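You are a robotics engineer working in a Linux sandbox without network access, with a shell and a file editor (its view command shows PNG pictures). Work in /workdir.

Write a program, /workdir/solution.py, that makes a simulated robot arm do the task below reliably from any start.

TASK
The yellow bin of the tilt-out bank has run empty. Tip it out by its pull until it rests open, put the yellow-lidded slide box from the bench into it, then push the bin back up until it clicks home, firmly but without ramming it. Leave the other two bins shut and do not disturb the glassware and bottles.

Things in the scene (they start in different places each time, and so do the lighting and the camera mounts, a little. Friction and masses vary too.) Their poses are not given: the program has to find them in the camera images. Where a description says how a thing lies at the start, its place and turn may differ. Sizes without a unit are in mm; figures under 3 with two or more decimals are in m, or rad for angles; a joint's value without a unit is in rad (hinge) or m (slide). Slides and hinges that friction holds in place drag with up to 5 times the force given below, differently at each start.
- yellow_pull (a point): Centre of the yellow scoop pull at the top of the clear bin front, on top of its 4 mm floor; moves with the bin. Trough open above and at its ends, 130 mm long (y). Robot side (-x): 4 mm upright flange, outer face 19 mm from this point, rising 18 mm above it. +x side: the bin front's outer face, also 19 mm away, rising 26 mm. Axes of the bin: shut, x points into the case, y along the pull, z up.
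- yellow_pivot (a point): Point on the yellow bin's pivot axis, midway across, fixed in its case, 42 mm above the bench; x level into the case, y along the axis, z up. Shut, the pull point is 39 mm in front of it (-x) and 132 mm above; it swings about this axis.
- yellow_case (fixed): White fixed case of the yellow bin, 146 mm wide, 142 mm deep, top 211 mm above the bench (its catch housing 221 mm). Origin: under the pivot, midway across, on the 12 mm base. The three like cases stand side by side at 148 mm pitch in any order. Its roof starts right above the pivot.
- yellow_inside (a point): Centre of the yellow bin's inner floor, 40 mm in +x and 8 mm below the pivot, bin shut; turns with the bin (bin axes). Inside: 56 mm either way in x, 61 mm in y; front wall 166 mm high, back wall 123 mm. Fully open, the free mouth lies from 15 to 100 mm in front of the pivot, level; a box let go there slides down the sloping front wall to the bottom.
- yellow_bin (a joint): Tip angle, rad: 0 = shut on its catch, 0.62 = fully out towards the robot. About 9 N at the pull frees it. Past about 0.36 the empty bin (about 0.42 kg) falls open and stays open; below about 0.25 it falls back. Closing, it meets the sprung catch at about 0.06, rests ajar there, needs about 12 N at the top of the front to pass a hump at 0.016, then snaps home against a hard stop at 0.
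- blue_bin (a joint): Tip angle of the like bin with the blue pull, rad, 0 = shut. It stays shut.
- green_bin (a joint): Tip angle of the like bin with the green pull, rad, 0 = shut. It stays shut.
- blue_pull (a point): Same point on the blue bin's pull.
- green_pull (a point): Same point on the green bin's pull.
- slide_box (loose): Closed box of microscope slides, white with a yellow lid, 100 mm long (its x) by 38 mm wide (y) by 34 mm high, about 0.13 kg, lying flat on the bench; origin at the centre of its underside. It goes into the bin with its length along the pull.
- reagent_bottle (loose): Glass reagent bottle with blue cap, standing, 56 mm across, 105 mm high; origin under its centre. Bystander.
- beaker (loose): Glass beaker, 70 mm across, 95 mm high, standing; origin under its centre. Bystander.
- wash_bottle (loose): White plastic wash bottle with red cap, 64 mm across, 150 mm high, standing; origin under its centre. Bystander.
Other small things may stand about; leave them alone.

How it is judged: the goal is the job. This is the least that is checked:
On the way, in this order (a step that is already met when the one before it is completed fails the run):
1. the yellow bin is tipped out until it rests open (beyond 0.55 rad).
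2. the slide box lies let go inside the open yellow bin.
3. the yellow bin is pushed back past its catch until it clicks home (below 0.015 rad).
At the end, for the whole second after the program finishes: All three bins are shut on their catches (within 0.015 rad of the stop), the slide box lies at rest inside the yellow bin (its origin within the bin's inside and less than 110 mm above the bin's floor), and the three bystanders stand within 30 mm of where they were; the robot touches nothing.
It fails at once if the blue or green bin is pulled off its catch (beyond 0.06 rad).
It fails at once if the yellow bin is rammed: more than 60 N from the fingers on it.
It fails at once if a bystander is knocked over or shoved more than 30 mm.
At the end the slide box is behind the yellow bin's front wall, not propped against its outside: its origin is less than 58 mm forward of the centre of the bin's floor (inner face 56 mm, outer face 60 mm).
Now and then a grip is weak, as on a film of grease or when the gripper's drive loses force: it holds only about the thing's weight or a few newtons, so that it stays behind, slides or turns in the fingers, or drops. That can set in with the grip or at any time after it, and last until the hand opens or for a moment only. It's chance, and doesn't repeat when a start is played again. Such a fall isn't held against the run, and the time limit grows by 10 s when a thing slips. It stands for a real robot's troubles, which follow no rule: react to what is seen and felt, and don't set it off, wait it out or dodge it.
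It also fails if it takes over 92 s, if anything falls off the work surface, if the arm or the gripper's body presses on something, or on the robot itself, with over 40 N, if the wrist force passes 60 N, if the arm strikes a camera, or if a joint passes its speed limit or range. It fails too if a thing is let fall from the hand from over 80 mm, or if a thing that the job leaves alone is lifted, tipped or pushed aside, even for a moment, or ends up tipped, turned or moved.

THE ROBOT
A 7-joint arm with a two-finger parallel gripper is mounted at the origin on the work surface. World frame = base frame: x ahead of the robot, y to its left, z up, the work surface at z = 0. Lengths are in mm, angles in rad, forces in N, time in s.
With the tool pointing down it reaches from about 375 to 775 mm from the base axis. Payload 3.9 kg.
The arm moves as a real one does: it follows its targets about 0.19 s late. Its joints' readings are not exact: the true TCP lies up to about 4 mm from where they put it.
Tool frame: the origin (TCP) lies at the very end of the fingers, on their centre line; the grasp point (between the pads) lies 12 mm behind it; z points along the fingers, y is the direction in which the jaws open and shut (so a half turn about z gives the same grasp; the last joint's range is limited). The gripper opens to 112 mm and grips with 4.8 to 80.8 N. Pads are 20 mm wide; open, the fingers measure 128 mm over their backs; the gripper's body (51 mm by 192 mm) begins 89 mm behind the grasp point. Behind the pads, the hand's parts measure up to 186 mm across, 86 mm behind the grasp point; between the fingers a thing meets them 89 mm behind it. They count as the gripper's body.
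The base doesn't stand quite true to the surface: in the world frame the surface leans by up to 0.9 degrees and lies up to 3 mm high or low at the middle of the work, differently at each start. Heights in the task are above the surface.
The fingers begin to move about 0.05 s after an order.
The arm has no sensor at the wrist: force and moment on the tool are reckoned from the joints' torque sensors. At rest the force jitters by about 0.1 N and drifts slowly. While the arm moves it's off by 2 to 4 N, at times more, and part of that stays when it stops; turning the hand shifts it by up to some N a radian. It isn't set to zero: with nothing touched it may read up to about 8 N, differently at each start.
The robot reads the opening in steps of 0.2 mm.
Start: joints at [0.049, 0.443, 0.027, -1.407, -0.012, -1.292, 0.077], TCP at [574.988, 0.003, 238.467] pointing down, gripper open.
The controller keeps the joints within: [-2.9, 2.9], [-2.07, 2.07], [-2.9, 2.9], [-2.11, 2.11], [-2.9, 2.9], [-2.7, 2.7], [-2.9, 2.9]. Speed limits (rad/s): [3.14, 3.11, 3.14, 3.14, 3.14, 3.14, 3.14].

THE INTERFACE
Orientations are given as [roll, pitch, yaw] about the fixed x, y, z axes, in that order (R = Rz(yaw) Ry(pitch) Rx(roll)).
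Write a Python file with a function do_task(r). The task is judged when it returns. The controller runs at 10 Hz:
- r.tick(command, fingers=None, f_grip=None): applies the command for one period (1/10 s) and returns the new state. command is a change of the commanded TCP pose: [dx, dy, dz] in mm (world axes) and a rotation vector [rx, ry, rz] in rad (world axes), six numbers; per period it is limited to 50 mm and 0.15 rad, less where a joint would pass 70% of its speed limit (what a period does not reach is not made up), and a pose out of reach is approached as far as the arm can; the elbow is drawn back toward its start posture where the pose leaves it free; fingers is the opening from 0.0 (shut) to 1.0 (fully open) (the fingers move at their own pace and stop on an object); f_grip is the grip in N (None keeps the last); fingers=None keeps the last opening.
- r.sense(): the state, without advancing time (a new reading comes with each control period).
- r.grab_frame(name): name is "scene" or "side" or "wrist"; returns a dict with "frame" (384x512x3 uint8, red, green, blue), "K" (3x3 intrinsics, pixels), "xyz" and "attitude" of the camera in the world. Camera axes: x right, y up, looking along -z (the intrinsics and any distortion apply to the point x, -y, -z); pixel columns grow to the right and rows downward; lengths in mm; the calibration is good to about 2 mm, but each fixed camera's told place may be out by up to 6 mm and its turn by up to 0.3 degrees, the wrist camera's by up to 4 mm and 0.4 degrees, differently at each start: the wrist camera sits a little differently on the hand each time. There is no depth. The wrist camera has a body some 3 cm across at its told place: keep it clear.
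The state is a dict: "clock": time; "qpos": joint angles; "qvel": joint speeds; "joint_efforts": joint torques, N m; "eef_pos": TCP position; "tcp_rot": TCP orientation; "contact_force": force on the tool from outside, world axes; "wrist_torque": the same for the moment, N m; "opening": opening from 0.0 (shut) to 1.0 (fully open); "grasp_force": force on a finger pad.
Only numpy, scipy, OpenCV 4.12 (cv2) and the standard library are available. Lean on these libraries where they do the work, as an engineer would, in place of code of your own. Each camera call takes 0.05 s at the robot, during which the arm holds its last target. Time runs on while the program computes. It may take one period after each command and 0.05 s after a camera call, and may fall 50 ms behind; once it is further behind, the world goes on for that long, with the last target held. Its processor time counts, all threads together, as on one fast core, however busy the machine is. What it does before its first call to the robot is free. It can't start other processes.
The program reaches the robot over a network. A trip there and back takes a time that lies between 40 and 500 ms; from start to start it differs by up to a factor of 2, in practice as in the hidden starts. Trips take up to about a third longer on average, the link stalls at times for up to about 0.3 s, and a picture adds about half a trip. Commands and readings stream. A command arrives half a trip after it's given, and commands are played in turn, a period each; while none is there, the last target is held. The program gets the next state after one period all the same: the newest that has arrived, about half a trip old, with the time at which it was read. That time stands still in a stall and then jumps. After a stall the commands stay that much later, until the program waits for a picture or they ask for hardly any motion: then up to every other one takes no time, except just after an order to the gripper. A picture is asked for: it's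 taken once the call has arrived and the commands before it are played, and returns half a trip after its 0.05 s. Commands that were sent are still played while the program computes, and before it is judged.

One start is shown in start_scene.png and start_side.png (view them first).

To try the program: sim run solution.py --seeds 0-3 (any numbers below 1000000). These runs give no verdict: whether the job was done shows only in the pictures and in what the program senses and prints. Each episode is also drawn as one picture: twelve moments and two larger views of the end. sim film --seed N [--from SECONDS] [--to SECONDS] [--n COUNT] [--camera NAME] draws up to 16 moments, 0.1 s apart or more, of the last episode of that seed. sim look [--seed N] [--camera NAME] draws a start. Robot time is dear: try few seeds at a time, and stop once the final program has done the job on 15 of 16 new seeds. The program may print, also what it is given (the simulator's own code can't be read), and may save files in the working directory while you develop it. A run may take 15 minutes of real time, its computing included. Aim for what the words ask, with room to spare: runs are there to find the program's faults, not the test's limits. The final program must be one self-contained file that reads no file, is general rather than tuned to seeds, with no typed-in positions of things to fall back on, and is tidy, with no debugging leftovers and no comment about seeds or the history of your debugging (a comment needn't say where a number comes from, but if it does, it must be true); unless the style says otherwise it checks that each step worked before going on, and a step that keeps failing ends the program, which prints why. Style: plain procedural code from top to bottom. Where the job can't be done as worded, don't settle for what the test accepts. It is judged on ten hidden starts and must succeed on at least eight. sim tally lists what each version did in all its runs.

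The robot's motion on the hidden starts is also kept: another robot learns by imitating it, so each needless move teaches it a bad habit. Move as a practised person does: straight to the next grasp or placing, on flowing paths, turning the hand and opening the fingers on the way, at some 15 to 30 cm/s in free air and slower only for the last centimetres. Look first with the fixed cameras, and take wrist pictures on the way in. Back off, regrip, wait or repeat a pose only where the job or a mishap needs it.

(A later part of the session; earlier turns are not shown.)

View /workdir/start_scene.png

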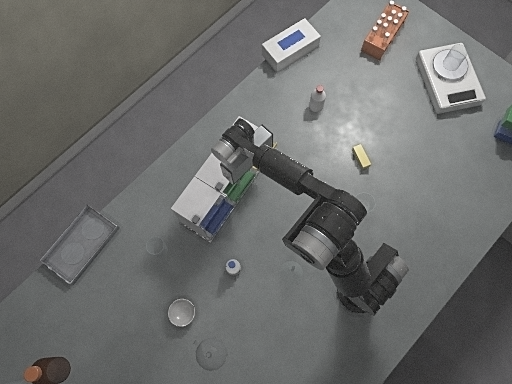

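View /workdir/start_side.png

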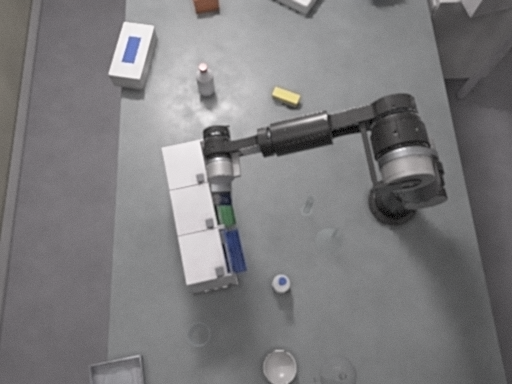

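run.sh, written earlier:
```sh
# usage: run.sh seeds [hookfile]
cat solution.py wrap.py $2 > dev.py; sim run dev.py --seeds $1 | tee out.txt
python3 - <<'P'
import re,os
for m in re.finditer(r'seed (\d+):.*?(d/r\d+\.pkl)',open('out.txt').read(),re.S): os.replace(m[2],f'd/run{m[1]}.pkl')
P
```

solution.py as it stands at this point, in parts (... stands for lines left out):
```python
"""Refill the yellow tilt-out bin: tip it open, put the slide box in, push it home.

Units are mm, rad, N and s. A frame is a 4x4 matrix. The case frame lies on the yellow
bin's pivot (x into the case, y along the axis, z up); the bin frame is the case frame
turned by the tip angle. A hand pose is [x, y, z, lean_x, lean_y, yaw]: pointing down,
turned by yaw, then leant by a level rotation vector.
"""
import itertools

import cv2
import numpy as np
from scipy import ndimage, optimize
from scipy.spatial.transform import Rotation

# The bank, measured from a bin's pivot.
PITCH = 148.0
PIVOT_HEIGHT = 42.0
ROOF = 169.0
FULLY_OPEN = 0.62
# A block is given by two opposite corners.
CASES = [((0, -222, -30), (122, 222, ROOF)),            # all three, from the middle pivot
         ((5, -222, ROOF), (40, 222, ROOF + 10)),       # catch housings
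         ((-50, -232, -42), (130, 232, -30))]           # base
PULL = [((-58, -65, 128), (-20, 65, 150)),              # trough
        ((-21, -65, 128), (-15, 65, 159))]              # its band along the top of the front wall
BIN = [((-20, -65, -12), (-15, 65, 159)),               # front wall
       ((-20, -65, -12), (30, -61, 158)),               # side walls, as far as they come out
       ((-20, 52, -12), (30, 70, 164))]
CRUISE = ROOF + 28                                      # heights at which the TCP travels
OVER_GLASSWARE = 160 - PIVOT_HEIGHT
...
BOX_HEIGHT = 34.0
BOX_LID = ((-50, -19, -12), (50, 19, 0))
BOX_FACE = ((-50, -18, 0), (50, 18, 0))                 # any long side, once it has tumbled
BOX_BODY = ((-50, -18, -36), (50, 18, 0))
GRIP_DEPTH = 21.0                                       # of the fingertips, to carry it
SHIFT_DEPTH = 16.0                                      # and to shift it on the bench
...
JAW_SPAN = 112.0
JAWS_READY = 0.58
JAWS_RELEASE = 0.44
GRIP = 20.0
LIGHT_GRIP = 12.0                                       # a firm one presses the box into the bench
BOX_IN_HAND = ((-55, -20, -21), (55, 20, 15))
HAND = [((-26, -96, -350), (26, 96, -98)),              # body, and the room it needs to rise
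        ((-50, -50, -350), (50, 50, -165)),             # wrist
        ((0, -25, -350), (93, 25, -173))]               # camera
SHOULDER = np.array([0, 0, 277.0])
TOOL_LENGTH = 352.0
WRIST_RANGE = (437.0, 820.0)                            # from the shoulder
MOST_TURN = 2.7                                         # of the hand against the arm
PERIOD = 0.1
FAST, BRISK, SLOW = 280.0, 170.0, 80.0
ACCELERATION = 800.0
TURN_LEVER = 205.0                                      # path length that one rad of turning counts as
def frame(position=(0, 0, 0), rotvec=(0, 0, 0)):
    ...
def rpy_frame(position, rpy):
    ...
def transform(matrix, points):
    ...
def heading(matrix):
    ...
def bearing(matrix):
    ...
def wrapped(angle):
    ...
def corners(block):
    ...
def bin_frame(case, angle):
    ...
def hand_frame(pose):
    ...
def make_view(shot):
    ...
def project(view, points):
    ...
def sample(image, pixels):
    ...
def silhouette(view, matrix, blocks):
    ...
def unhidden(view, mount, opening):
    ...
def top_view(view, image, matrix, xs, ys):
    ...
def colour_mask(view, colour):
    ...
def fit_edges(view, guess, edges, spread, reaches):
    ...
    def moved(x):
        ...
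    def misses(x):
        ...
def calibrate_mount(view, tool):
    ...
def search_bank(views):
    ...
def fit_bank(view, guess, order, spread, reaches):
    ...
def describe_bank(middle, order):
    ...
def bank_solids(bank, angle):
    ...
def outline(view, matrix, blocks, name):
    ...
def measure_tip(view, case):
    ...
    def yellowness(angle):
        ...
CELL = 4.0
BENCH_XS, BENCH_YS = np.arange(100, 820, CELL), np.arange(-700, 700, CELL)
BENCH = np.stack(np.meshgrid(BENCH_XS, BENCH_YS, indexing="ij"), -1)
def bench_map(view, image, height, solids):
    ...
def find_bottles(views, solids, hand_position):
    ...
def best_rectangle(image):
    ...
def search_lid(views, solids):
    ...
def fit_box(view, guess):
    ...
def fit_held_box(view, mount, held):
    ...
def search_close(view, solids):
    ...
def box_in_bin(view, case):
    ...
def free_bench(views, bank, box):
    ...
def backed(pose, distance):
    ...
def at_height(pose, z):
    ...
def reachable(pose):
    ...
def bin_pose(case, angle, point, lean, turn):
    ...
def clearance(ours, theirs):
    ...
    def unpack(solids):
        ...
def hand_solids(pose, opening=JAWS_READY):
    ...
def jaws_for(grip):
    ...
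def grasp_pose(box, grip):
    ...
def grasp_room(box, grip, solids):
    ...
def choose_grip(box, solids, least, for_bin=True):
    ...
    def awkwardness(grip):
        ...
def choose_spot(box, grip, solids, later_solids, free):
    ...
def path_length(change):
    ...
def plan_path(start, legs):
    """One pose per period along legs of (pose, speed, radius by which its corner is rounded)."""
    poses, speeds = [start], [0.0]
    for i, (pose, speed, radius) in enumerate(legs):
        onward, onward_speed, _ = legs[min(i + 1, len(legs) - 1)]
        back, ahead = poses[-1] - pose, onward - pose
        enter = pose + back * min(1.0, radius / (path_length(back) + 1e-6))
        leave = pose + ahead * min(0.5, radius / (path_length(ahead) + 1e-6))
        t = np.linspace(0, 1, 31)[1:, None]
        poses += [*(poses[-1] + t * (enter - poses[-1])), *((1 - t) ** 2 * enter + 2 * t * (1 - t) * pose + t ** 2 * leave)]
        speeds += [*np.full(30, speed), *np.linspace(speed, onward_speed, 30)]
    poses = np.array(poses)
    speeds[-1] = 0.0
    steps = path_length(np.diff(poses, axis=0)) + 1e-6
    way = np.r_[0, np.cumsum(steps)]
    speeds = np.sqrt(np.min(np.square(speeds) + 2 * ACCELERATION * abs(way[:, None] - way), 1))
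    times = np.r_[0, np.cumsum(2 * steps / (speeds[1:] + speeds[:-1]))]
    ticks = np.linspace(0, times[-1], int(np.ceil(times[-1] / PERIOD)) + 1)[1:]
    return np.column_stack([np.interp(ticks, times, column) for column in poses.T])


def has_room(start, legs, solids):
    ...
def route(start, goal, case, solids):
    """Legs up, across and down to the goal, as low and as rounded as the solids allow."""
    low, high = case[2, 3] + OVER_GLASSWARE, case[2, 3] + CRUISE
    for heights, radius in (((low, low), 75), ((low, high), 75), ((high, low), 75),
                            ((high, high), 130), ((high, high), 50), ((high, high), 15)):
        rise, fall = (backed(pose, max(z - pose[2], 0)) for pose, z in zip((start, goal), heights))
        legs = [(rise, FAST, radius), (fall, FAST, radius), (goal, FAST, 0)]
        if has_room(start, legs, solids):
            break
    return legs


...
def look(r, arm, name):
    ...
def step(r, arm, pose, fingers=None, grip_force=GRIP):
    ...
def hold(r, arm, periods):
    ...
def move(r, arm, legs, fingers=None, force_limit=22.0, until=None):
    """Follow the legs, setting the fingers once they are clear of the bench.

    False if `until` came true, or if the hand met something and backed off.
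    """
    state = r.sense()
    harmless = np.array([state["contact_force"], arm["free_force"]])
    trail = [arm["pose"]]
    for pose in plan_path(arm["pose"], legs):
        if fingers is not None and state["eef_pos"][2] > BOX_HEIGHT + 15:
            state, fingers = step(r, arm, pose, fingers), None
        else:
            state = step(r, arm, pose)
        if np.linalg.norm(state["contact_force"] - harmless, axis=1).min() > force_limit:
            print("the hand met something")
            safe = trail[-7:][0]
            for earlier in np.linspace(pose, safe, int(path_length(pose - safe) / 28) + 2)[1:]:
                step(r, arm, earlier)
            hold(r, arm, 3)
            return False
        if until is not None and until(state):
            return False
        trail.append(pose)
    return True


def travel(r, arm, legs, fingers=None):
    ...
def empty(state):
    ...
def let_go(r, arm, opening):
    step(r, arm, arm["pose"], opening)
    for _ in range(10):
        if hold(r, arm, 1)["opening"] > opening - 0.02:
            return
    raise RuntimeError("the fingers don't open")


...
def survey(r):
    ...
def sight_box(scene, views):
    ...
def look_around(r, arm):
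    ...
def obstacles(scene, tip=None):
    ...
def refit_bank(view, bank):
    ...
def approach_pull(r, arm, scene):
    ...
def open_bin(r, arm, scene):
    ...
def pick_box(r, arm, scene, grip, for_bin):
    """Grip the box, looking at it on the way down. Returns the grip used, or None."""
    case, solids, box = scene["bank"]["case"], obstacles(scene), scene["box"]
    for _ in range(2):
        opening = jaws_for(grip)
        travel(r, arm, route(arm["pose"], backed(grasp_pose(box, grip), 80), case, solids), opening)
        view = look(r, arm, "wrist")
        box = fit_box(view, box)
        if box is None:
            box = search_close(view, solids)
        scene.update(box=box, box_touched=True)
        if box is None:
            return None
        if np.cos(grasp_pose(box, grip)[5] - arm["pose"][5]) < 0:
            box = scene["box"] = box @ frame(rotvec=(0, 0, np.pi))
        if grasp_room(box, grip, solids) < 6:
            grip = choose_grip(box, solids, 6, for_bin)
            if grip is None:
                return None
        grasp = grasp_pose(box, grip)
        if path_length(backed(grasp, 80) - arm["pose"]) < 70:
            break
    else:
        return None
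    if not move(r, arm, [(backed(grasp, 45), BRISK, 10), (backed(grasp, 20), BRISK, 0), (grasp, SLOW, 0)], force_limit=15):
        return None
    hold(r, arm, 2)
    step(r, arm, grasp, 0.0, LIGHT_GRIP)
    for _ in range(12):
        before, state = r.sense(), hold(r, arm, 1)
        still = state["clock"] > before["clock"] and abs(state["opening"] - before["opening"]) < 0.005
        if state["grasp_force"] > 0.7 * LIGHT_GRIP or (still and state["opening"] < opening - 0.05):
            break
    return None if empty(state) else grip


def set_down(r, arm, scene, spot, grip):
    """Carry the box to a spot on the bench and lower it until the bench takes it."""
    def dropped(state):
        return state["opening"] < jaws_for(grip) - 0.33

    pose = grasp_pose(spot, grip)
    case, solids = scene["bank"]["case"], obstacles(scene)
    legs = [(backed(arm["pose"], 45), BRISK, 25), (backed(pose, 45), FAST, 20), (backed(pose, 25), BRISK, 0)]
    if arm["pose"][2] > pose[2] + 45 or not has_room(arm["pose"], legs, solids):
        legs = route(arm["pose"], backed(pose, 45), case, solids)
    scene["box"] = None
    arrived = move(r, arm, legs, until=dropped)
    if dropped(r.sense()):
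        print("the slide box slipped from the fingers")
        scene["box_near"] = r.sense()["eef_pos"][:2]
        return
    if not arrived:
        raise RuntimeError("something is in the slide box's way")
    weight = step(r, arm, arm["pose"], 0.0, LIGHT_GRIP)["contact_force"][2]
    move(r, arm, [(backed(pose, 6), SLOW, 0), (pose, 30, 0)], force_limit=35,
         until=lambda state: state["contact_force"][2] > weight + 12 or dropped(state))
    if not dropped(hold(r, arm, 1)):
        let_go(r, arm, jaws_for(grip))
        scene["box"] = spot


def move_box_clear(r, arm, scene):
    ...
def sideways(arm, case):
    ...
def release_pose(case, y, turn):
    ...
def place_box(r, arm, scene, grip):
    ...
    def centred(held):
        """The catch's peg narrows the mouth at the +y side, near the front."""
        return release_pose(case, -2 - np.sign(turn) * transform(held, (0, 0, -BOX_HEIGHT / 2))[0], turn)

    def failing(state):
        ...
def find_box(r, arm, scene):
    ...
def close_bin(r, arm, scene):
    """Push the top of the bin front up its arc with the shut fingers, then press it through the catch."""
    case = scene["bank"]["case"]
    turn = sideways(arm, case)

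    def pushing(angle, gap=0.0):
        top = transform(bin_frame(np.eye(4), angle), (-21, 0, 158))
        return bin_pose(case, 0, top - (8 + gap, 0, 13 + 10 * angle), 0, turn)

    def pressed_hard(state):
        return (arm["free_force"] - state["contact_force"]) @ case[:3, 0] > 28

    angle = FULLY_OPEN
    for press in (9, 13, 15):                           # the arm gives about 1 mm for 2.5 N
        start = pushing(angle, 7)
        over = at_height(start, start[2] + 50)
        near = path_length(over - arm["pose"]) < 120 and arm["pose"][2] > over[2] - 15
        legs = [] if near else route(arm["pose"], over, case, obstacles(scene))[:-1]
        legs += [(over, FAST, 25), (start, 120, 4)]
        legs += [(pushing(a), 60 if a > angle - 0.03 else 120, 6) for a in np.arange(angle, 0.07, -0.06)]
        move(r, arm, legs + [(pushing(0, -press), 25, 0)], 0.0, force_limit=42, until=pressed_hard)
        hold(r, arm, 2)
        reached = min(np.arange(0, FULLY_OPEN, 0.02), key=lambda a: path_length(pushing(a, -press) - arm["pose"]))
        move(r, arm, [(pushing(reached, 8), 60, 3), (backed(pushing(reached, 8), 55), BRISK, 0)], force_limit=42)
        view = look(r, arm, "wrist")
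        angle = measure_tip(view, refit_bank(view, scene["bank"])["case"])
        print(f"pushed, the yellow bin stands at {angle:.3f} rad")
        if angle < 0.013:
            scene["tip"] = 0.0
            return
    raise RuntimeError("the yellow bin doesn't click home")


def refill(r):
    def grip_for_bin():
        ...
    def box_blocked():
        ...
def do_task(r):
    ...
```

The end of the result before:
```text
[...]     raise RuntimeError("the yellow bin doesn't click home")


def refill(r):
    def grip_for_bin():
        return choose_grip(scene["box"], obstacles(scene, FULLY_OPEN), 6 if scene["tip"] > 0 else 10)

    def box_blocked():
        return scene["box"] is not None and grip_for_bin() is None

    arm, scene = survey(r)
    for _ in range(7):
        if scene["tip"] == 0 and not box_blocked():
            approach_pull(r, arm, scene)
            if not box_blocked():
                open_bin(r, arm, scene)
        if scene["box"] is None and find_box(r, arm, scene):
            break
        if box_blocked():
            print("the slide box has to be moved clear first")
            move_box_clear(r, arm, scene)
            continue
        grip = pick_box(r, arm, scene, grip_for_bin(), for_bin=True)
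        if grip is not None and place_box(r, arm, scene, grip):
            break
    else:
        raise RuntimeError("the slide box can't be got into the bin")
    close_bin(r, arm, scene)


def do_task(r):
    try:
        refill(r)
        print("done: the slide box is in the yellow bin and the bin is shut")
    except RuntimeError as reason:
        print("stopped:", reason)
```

```bash
cd /workdir; python3 - <<'E'
s=open('solution.py').read()
def rep(a,b):
    global s
    assert s.count(a)==1,a
    s=s.replace(a,b)
rep('''        poses += [*(poses[-1] + t * (enter - poses[-1])), *((1 - t) ** 2 * enter + 2 * t * (1 - t) * pose + t ** 2 * leave)]
''','''        straight = poses[-1] + t * (enter - poses[-1])
        bend = (1 - t) ** 2 * enter + 2 * t * (1 - t) * pose + t ** 2 * leave
        poses += [*straight, *bend]
''')
rep('''    if not move(r, arm, [(backed(grasp, 45), BRISK, 10), (backed(grasp, 20), BRISK, 0), (grasp, SLOW, 0)], force_limit=15):
''','''    legs = [(backed(grasp, 45), BRISK, 10), (backed(grasp, 20), BRISK, 0), (grasp, SLOW, 0)]
    if not move(r, arm, legs, force_limit=15):
''')
rep('''    for heights, radius in (((low, low), 75), ((low, high), 75), ((high, low), 75),
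                            ((high, high), 130), ((high, high), 50), ((high, high), 15)):
''','''    choices = [((low, low), 75), ((low, high), 75), ((high, low), 75),
               ((high, high), 130), ((high, high), 50), ((high, high), 15)]
    if np.linalg.norm(goal[:2] - start[:2]) < 50:
        choices.insert(0, ((goal[2], start[2]), 25))
    for heights, radius in choices:
''')
rep('''        trail.append(pose)
    return True
''','''        trail.append(pose)
    if fingers is not None:
        step(r, arm, arm["pose"], fingers)
    return True
''')
rep('    arrived = move(r, arm, legs, until=dropped)\n','    arrived = path_length(backed(pose, 20) - arm["pose"]) < 21 or move(r, arm, legs, until=dropped)\n')
rep('''    for _ in range(10):
        if hold''','''    for _ in range(20):
        if hold''')
rep('''case, solids), opening)
        view''','''case, solids), opening)
        if r.sense()["opening"] < opening - 0.25:
            open_fingers(r, arm, opening)
        view''')
s=s.replace('let_go(','open_fingers(')
rep('''        """The catch's peg narrows the mouth at the +y side, near the front."""''','''        """The release pose that centres the box in the mouth, which the catch's peg narrows at +y."""''')
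rep('''turned by yaw, then leant by a level rotation vector.
''','''turned by yaw, then leant by a level rotation vector. A block is two opposite corners.
The steps of the job are in refill(), at the end.
''')
rep('# A block is given by two opposite corners.\n','')
open('solution.py','w').write(s)
E
cat > hook3.py <<'E'
_H={'n':0,'o':0,'c':0};_mv=move
def _hook(name,st,c,fg,fgr):
    if name=='place_box':
        _H['n']+=1
        if _H['n']==(12 if _L['p'][0][1]['xyz'][0]<150 else 1): return c,0.0,4.8
    return c,fg,fgr
def move(r,arm,legs,fingers=None,force_limit=22.0,until=None):
    if force_limit==32 and not _H['o']:
        _H['o']=1;k=1 if _L['p'][0][1]['xyz'][0]<150 else 9
        _mv(r,arm,legs[:k],None,32);hold(r,arm,2);_mv(r,arm,[(backed(arm['pose'],50),100,0)]);return False
    if force_limit==42 and until and not _H['c']:
        _H['c']=1;legs=legs[:-1]
    return _mv(r,arm,legs,fingers,force_limit,until)
E
bash run.sh 0,29 hook3.py | grep -v drawn | cut -c1-160;  sim tally | tail -2
```

```text
seed 0: ran (30.24 s, 0.29 s of it while the program computed)
  peaks (forces smoothed over 0.04 s; joint_speed as a share of its limit): {'wrist_N': 42.82, 'joint_speed': 0.51}
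  printed:
    pulled, the yellow bin stands at 0.005 rad
    pulled, the yellow bin stands at 0.630 rad
    the slide box has to be gripped anew
    pushed, the yellow bin stands at 0.060 rad
    pushed, the yellow bin stands at 0.000 rad
    done: the slide box is in the yellow bin and the bin is shut
    d/r132182.pkl calibrate:1.00 fit_bank:1.00 fit_bank:0.99 measure_t:1.00 measure_t:1.00 fit_box:1.00 fit_box:1.00 fit_box:1.00 fit_box:1.00 fit_held_:1.00 fi
seed 29: ran (28.57 s, 0.49 s of it while the program computed)
  peaks (forces smoothed over 0.04 s; joint_speed as a share of its limit): {'wrist_N': 36.8, 'joint_speed': 0.29}
  printed:
    pulled, the yellow bin stands at 0.464 rad
    pulled, the yellow bin stands at 0.620 rad
    the slide box has to be gripped anew
    pushed, the yellow bin stands at 0.096 rad
    pushed, the yellow bin stands at 0.001 rad
    done: the slide box is in the yellow bin and the bin is shut
    d/r159588.pkl calibrate:1.00 fit_bank:0.78 fit_bank:0.93 measure_t:0.71 measure_t:0.57 fit_box:1.00 fit_box:1.00 fit_box:1.00 fit_box:1.00 fit_held_:1.00 fi
2 run
version 11, dev.py: 2 runs, on seeds 0,29; peak wrist force 43 N, highest fall 20 mm, largest shift of a thing to be left alone 0 mm
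The program as it stands hasn't run.
```

```bash
cd /workdir; sed -i 's/for press in (9, 13, 15):/for press in (9, 11, 13):/' solution.py; (sim run solution.py --seeds 5000-5007; sim run solution.py --seeds 5008-5015) > final.txt; grep -v -e drawn -e printed final.txt | sed 's/peaks.*limit)://'; sim tally | tail -2
python3 - <<'E'
import re,cv2,numpy as np
a=[]
for s,p in re.findall(r'seed (\d+) drawn, picture: (\S+)',open('/workdir/final.txt').read()):
    im=cv2.imread(p)[675:];im=np.hstack([im[60:340,190:410],cv2.resize(im[:,680:1080],(246,280))]);cv2.putText(im,s,(3,18),0,.6,(0,0,255),2);a.append(im)
while len(a)%4:a.append(0*a[0])
cv2.imwrite('/workdir/d/m.png',np.vstack([np.hstack(a[i:i+4]) for i in range(0,len(a),4)]))
E
```

View /workdir/d/m.png

```text
seed 5000: ran (17.93 s, 0.45 s of it while the program computed)
   {'wrist_N': 26.09, 'joint_speed': 0.65}
    pulled, the yellow bin stands at 0.625 rad
    pushed, the yellow bin stands at 0.000 rad
    done: the slide box is in the yellow bin and the bin is shut
seed 5001: ran (18.16 s, 0.32 s of it while the program computed)
   {'wrist_N': 28.61, 'joint_speed': 0.56}
    pulled, the yellow bin stands at 0.631 rad
    pushed, the yellow bin stands at 0.000 rad
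    done: the slide box is in the yellow bin and the bin is shut
seed 5002: ran (20.92 s, 0.35 s of it while the program computed)
   {'wrist_N': 26.7, 'joint_speed': 0.37}
    pulled, the yellow bin stands at 0.630 rad
    pushed, the yellow bin stands at -0.001 rad
    done: the slide box is in the yellow bin and the bin is shut
seed 5003: ran (18.84 s, 0.34 s of it while the program computed)
   {'wrist_N': 27.92, 'joint_speed': 0.36}
    pulled, the yellow bin stands at 0.630 rad
    pushed, the yellow bin stands at 0.000 rad
    done: the slide box is in the yellow bin and the bin is shut
seed 5004: ran (26.25 s, 0.68 s of it while the program computed)
   {'wrist_N': 29.16, 'joint_speed': 0.49}
    the slide box has to be moved clear first
    pulled, the yellow bin stands at 0.621 rad
    pushed, the yellow bin stands at 0.001 rad
    done: the slide box is in the yellow bin and the bin is shut
seed 5005: ran (18.95 s, 0.31 s of it while the program computed)
   {'wrist_N': 25.73, 'joint_speed': 0.35}
    pulled, the yellow bin stands at 0.634 rad
    pushed, the yellow bin stands at 0.000 rad
    done: the slide box is in the yellow bin and the bin is shut
seed 5006: ran (19.21 s, 0.3 s of it while the program computed)
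   {'wrist_N': 25.5, 'joint_speed': 0.49}
    pulled, the yellow bin stands at 0.623 rad
    pushed, the yellow bin stands at -0.000 rad
    done: the slide box is in the yellow bin and the bin is shut
seed 5007: ran (18.06 s, 0.3 s of it while the program computed)
   {'wrist_N': 24.24, 'joint_speed': 0.48}
    pulled, the yellow bin stands at 0.620 rad
    pushed, the yellow bin stands at 0.000 rad
    done: the slide box is in the yellow bin and the bin is shut
8 run
seed 5008: ran (19.46 s, 0.47 s of it while the program computed)
   {'wrist_N': 27.45, 'joint_speed': 0.39}
    pulled, the yellow bin stands at 0.623 rad
    pushed, the yellow bin stands at 0.001 rad
    done: the slide box is in the yellow bin and the bin is shut
seed 5009: ran (18.64 s, 0.31 s of it while the program computed)
   {'wrist_N': 26.74, 'joint_speed': 0.38}
    pulled, the yellow bin stands at 0.623 rad
    pushed, the yellow bin stands at -0.000 rad
    done: the slide box is in the yellow bin and the bin is shut
seed 5010: ran (28.37 s, 1.25 s of it while the program computed)
   {'wrist_N': 28.33, 'joint_speed': 0.34}
    pulled, the yellow bin stands at 0.632 rad
    the slide box has to be gripped anew
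    the slide box slipped from the fingers
    pushed, the yellow bin stands at -0.001 rad
    done: the slide box is in the yellow bin and the bin is shut
seed 5011: ran (19.27 s, 0.31 s of it while the program computed)
   {'wrist_N': 37.39, 'joint_speed': 0.36}
    pulled, the yellow bin stands at 0.618 rad
    pushed, the yellow bin stands at 0.001 rad
    done: the slide box is in the yellow bin and the bin is shut
seed 5012: ran (18.98 s, 0.33 s of it while the program computed)
   {'wrist_N': 23.78, 'joint_speed': 0.53}
    pulled, the yellow bin stands at 0.626 rad
    pushed, the yellow bin stands at 0.000 rad
    done: the slide box is in the yellow bin and the bin is shut
seed 5013: ran (23.83 s, 0.52 s of it while the program computed)
   {'wrist_N': 26.58, 'joint_speed': 0.47}
    pulled, the yellow bin stands at 0.623 rad
    the slide box slipped from the fingers
    pushed, the yellow bin stands at 0.000 rad
    done: the slide box is in the yellow bin and the bin is shut
seed 5014: ran (18.7 s, 0.28 s of it while the program computed)
   {'wrist_N': 26.02, 'joint_speed': 0.39}
    pulled, the yellow bin stands at 0.643 rad
    pushed, the yellow bin stands at 0.001 rad
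    done: the slide box is in the yellow bin and the bin is shut
seed 5015: ran (19.04 s, 0.28 s of it while the program computed)
   {'wrist_N': 24.45, 'joint_speed': 0.44}
    pulled, the yellow bin stands at 0.622 rad
    pushed, the yellow bin stands at -0.001 rad
    done: the slide box is in the yellow bin and the bin is shut
8 run
version 11, dev.py: 2 runs, on seeds 0,29; peak wrist force 43 N, highest fall 20 mm, largest shift of a thing to be left alone 0 mm
version 12, solution.py as it stands: 16 runs, on seeds 5000-5015; peak wrist force 37 N, highest fall 19 mm, largest shift of a thing to be left alone 0 mm
```

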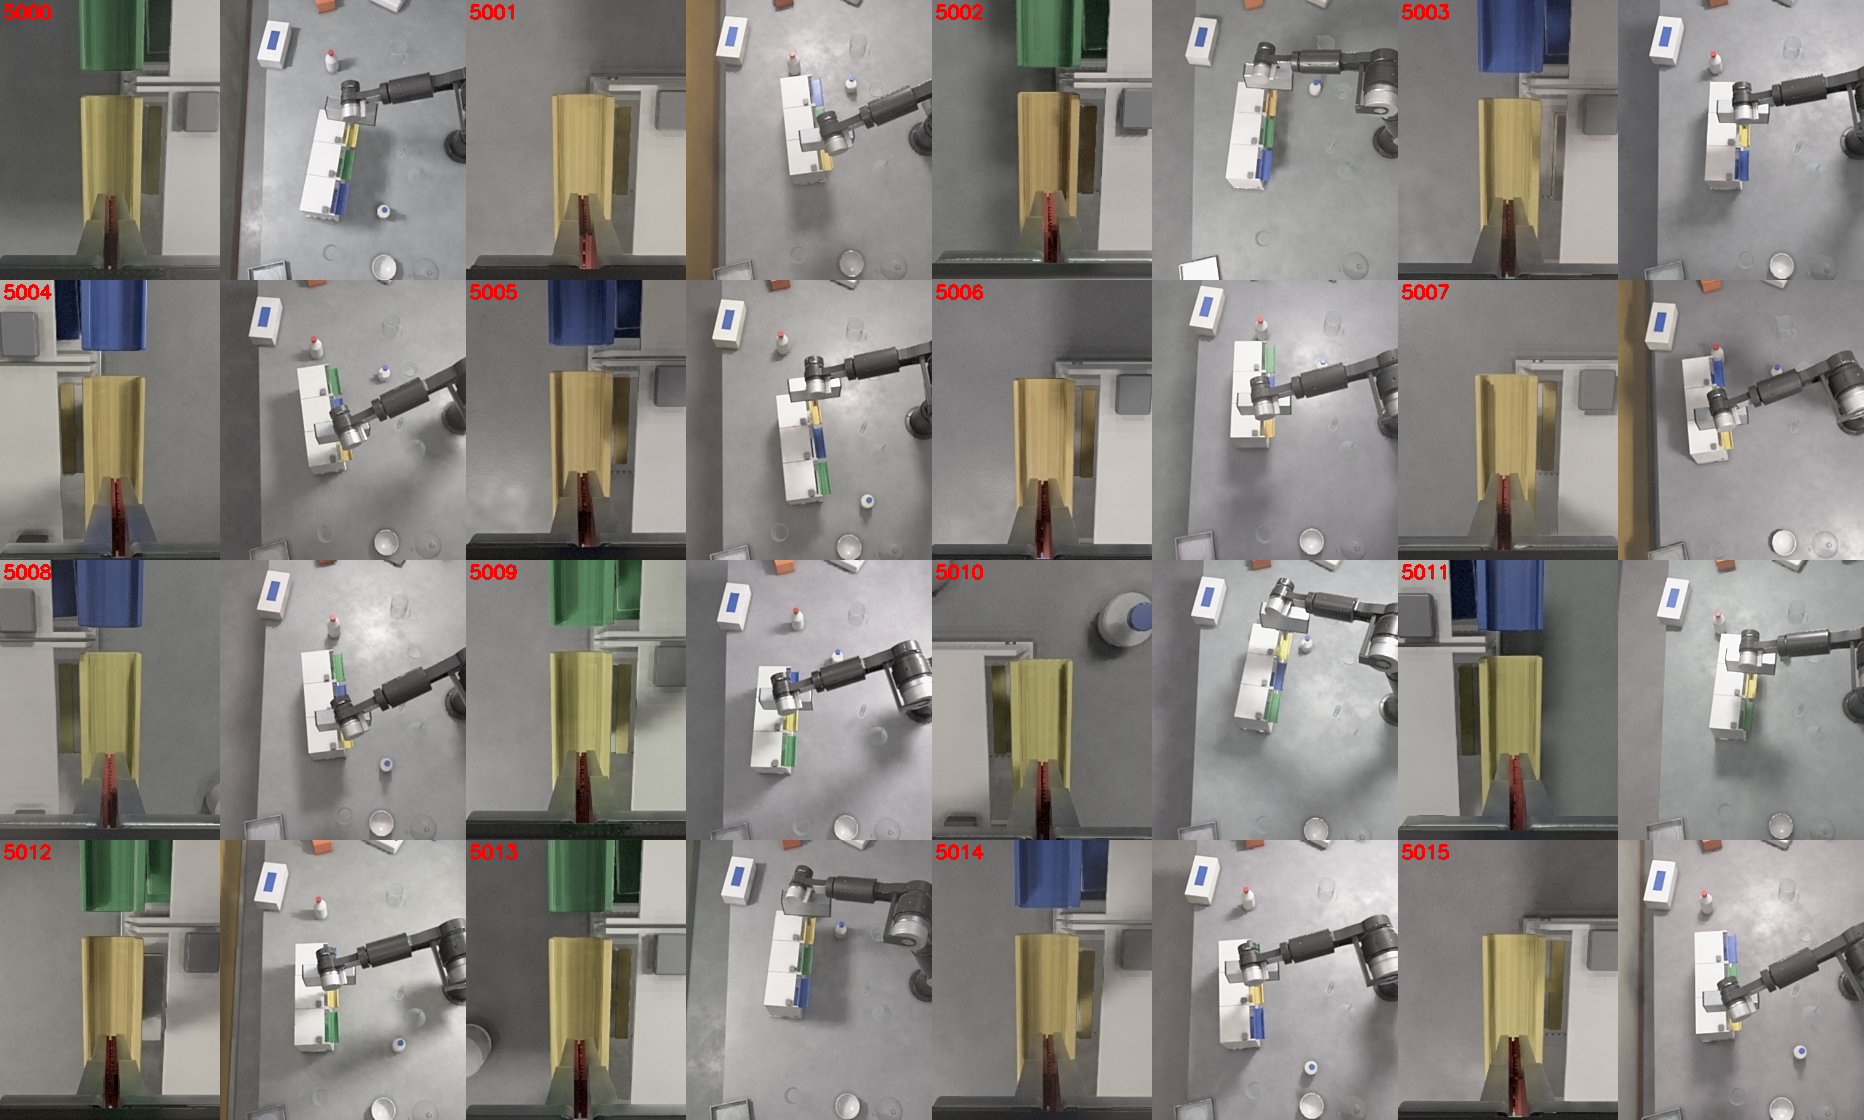

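```bash
cd /workdir; a=$(sim film --seed 5003 --from 12.6 --to 15.2 --n 4 --camera wrist | grep -o '/workdir\S*png'); b=$(sim film --seed 5012 --from 12.6 --to 15.2 --n 4 --camera wrist | grep -o '/workdir\S*png'); python3 -c "
import cv2,numpy as np
cv2.imwrite('d/m.png',np.vstack([cv2.imread('$a'),cv2.imread('$b')]))"; mkdir -p scratch; mv t?.py g.py k.py v.py part1.py probe.py hook*.py wrap.py dev.py show.py plot.py run.sh out.txt final.txt scratch/; grep -n -i -E 'seed|open\(|pickle' solution.py; sim tally | tail -1
```

View /workdir/d/m.png

```text
version 12, solution.py as it stands: 16 runs, on seeds 5000-5015; peak wrist force 37 N, highest fall 19 mm, largest shift of a thing to be left alone 0 mm
```

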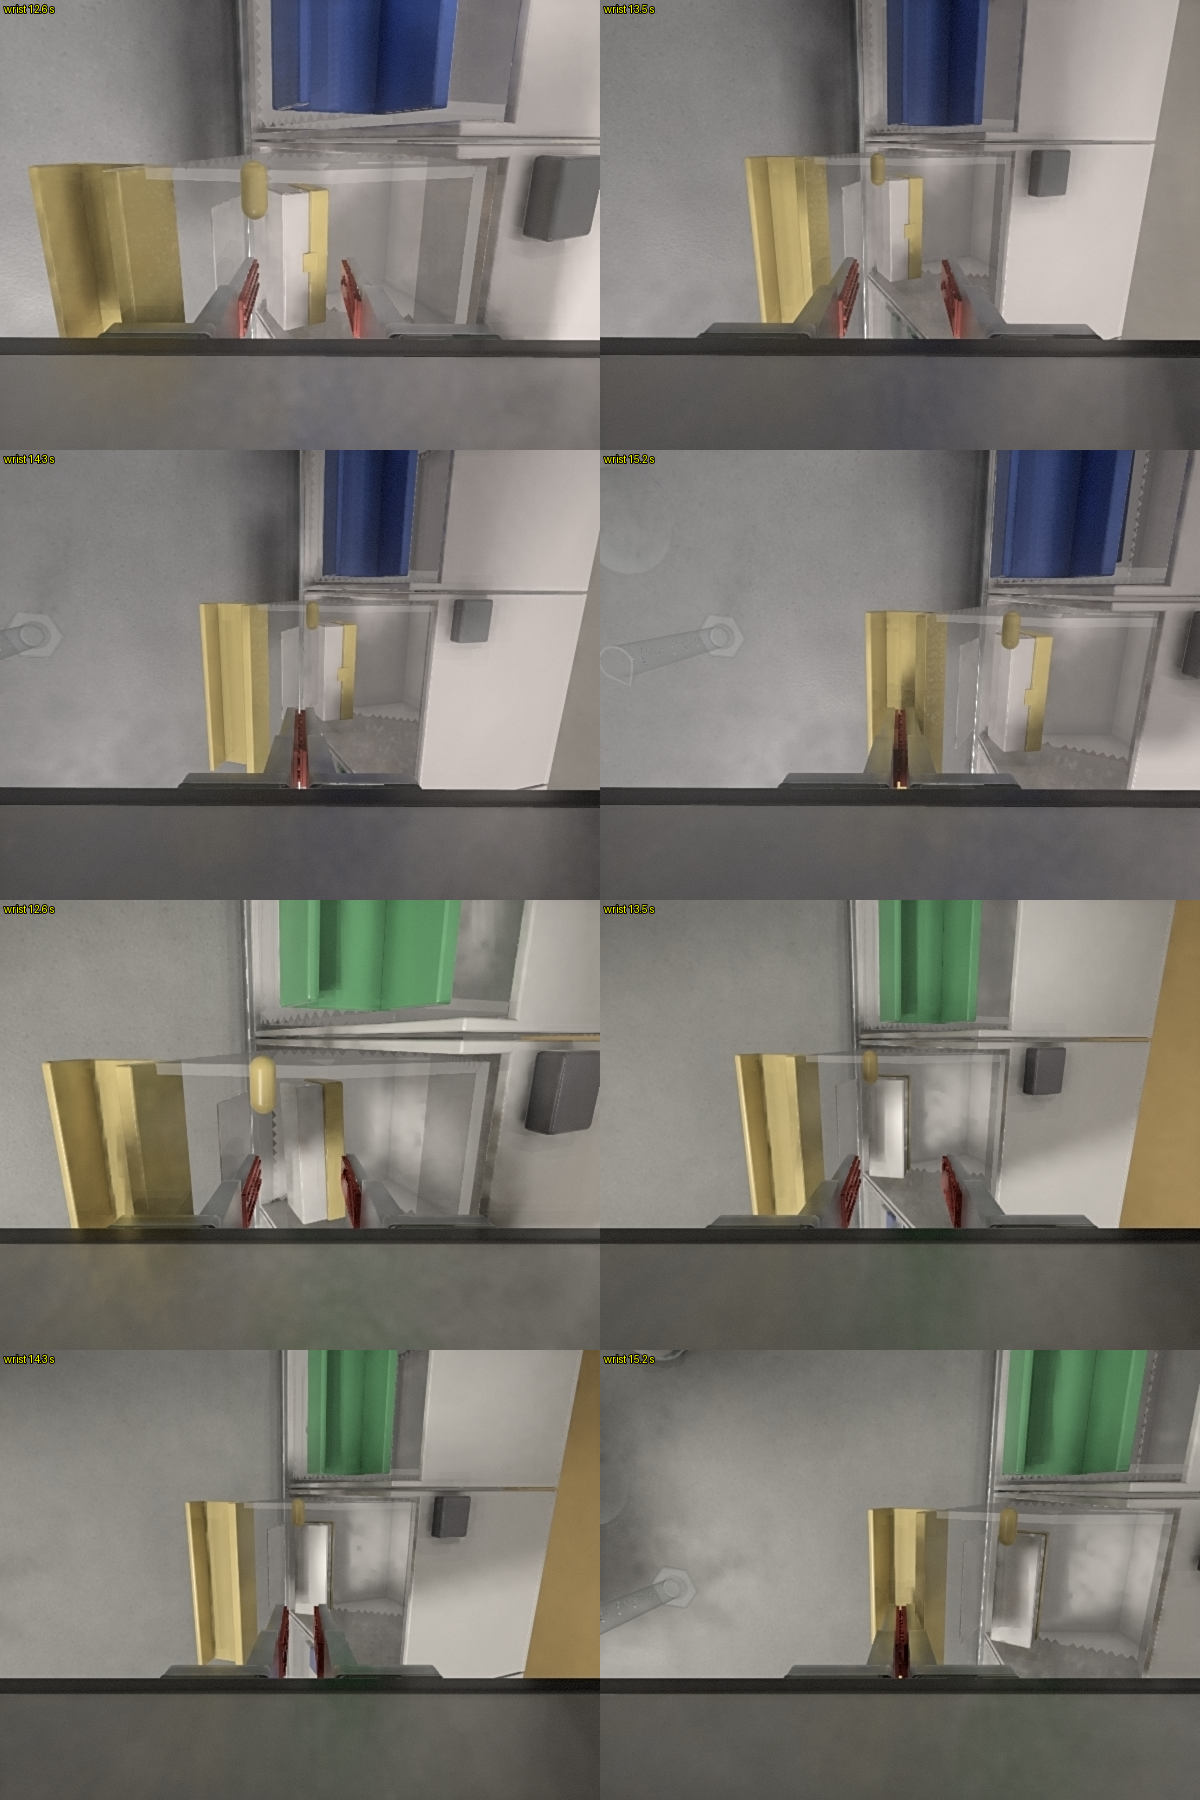

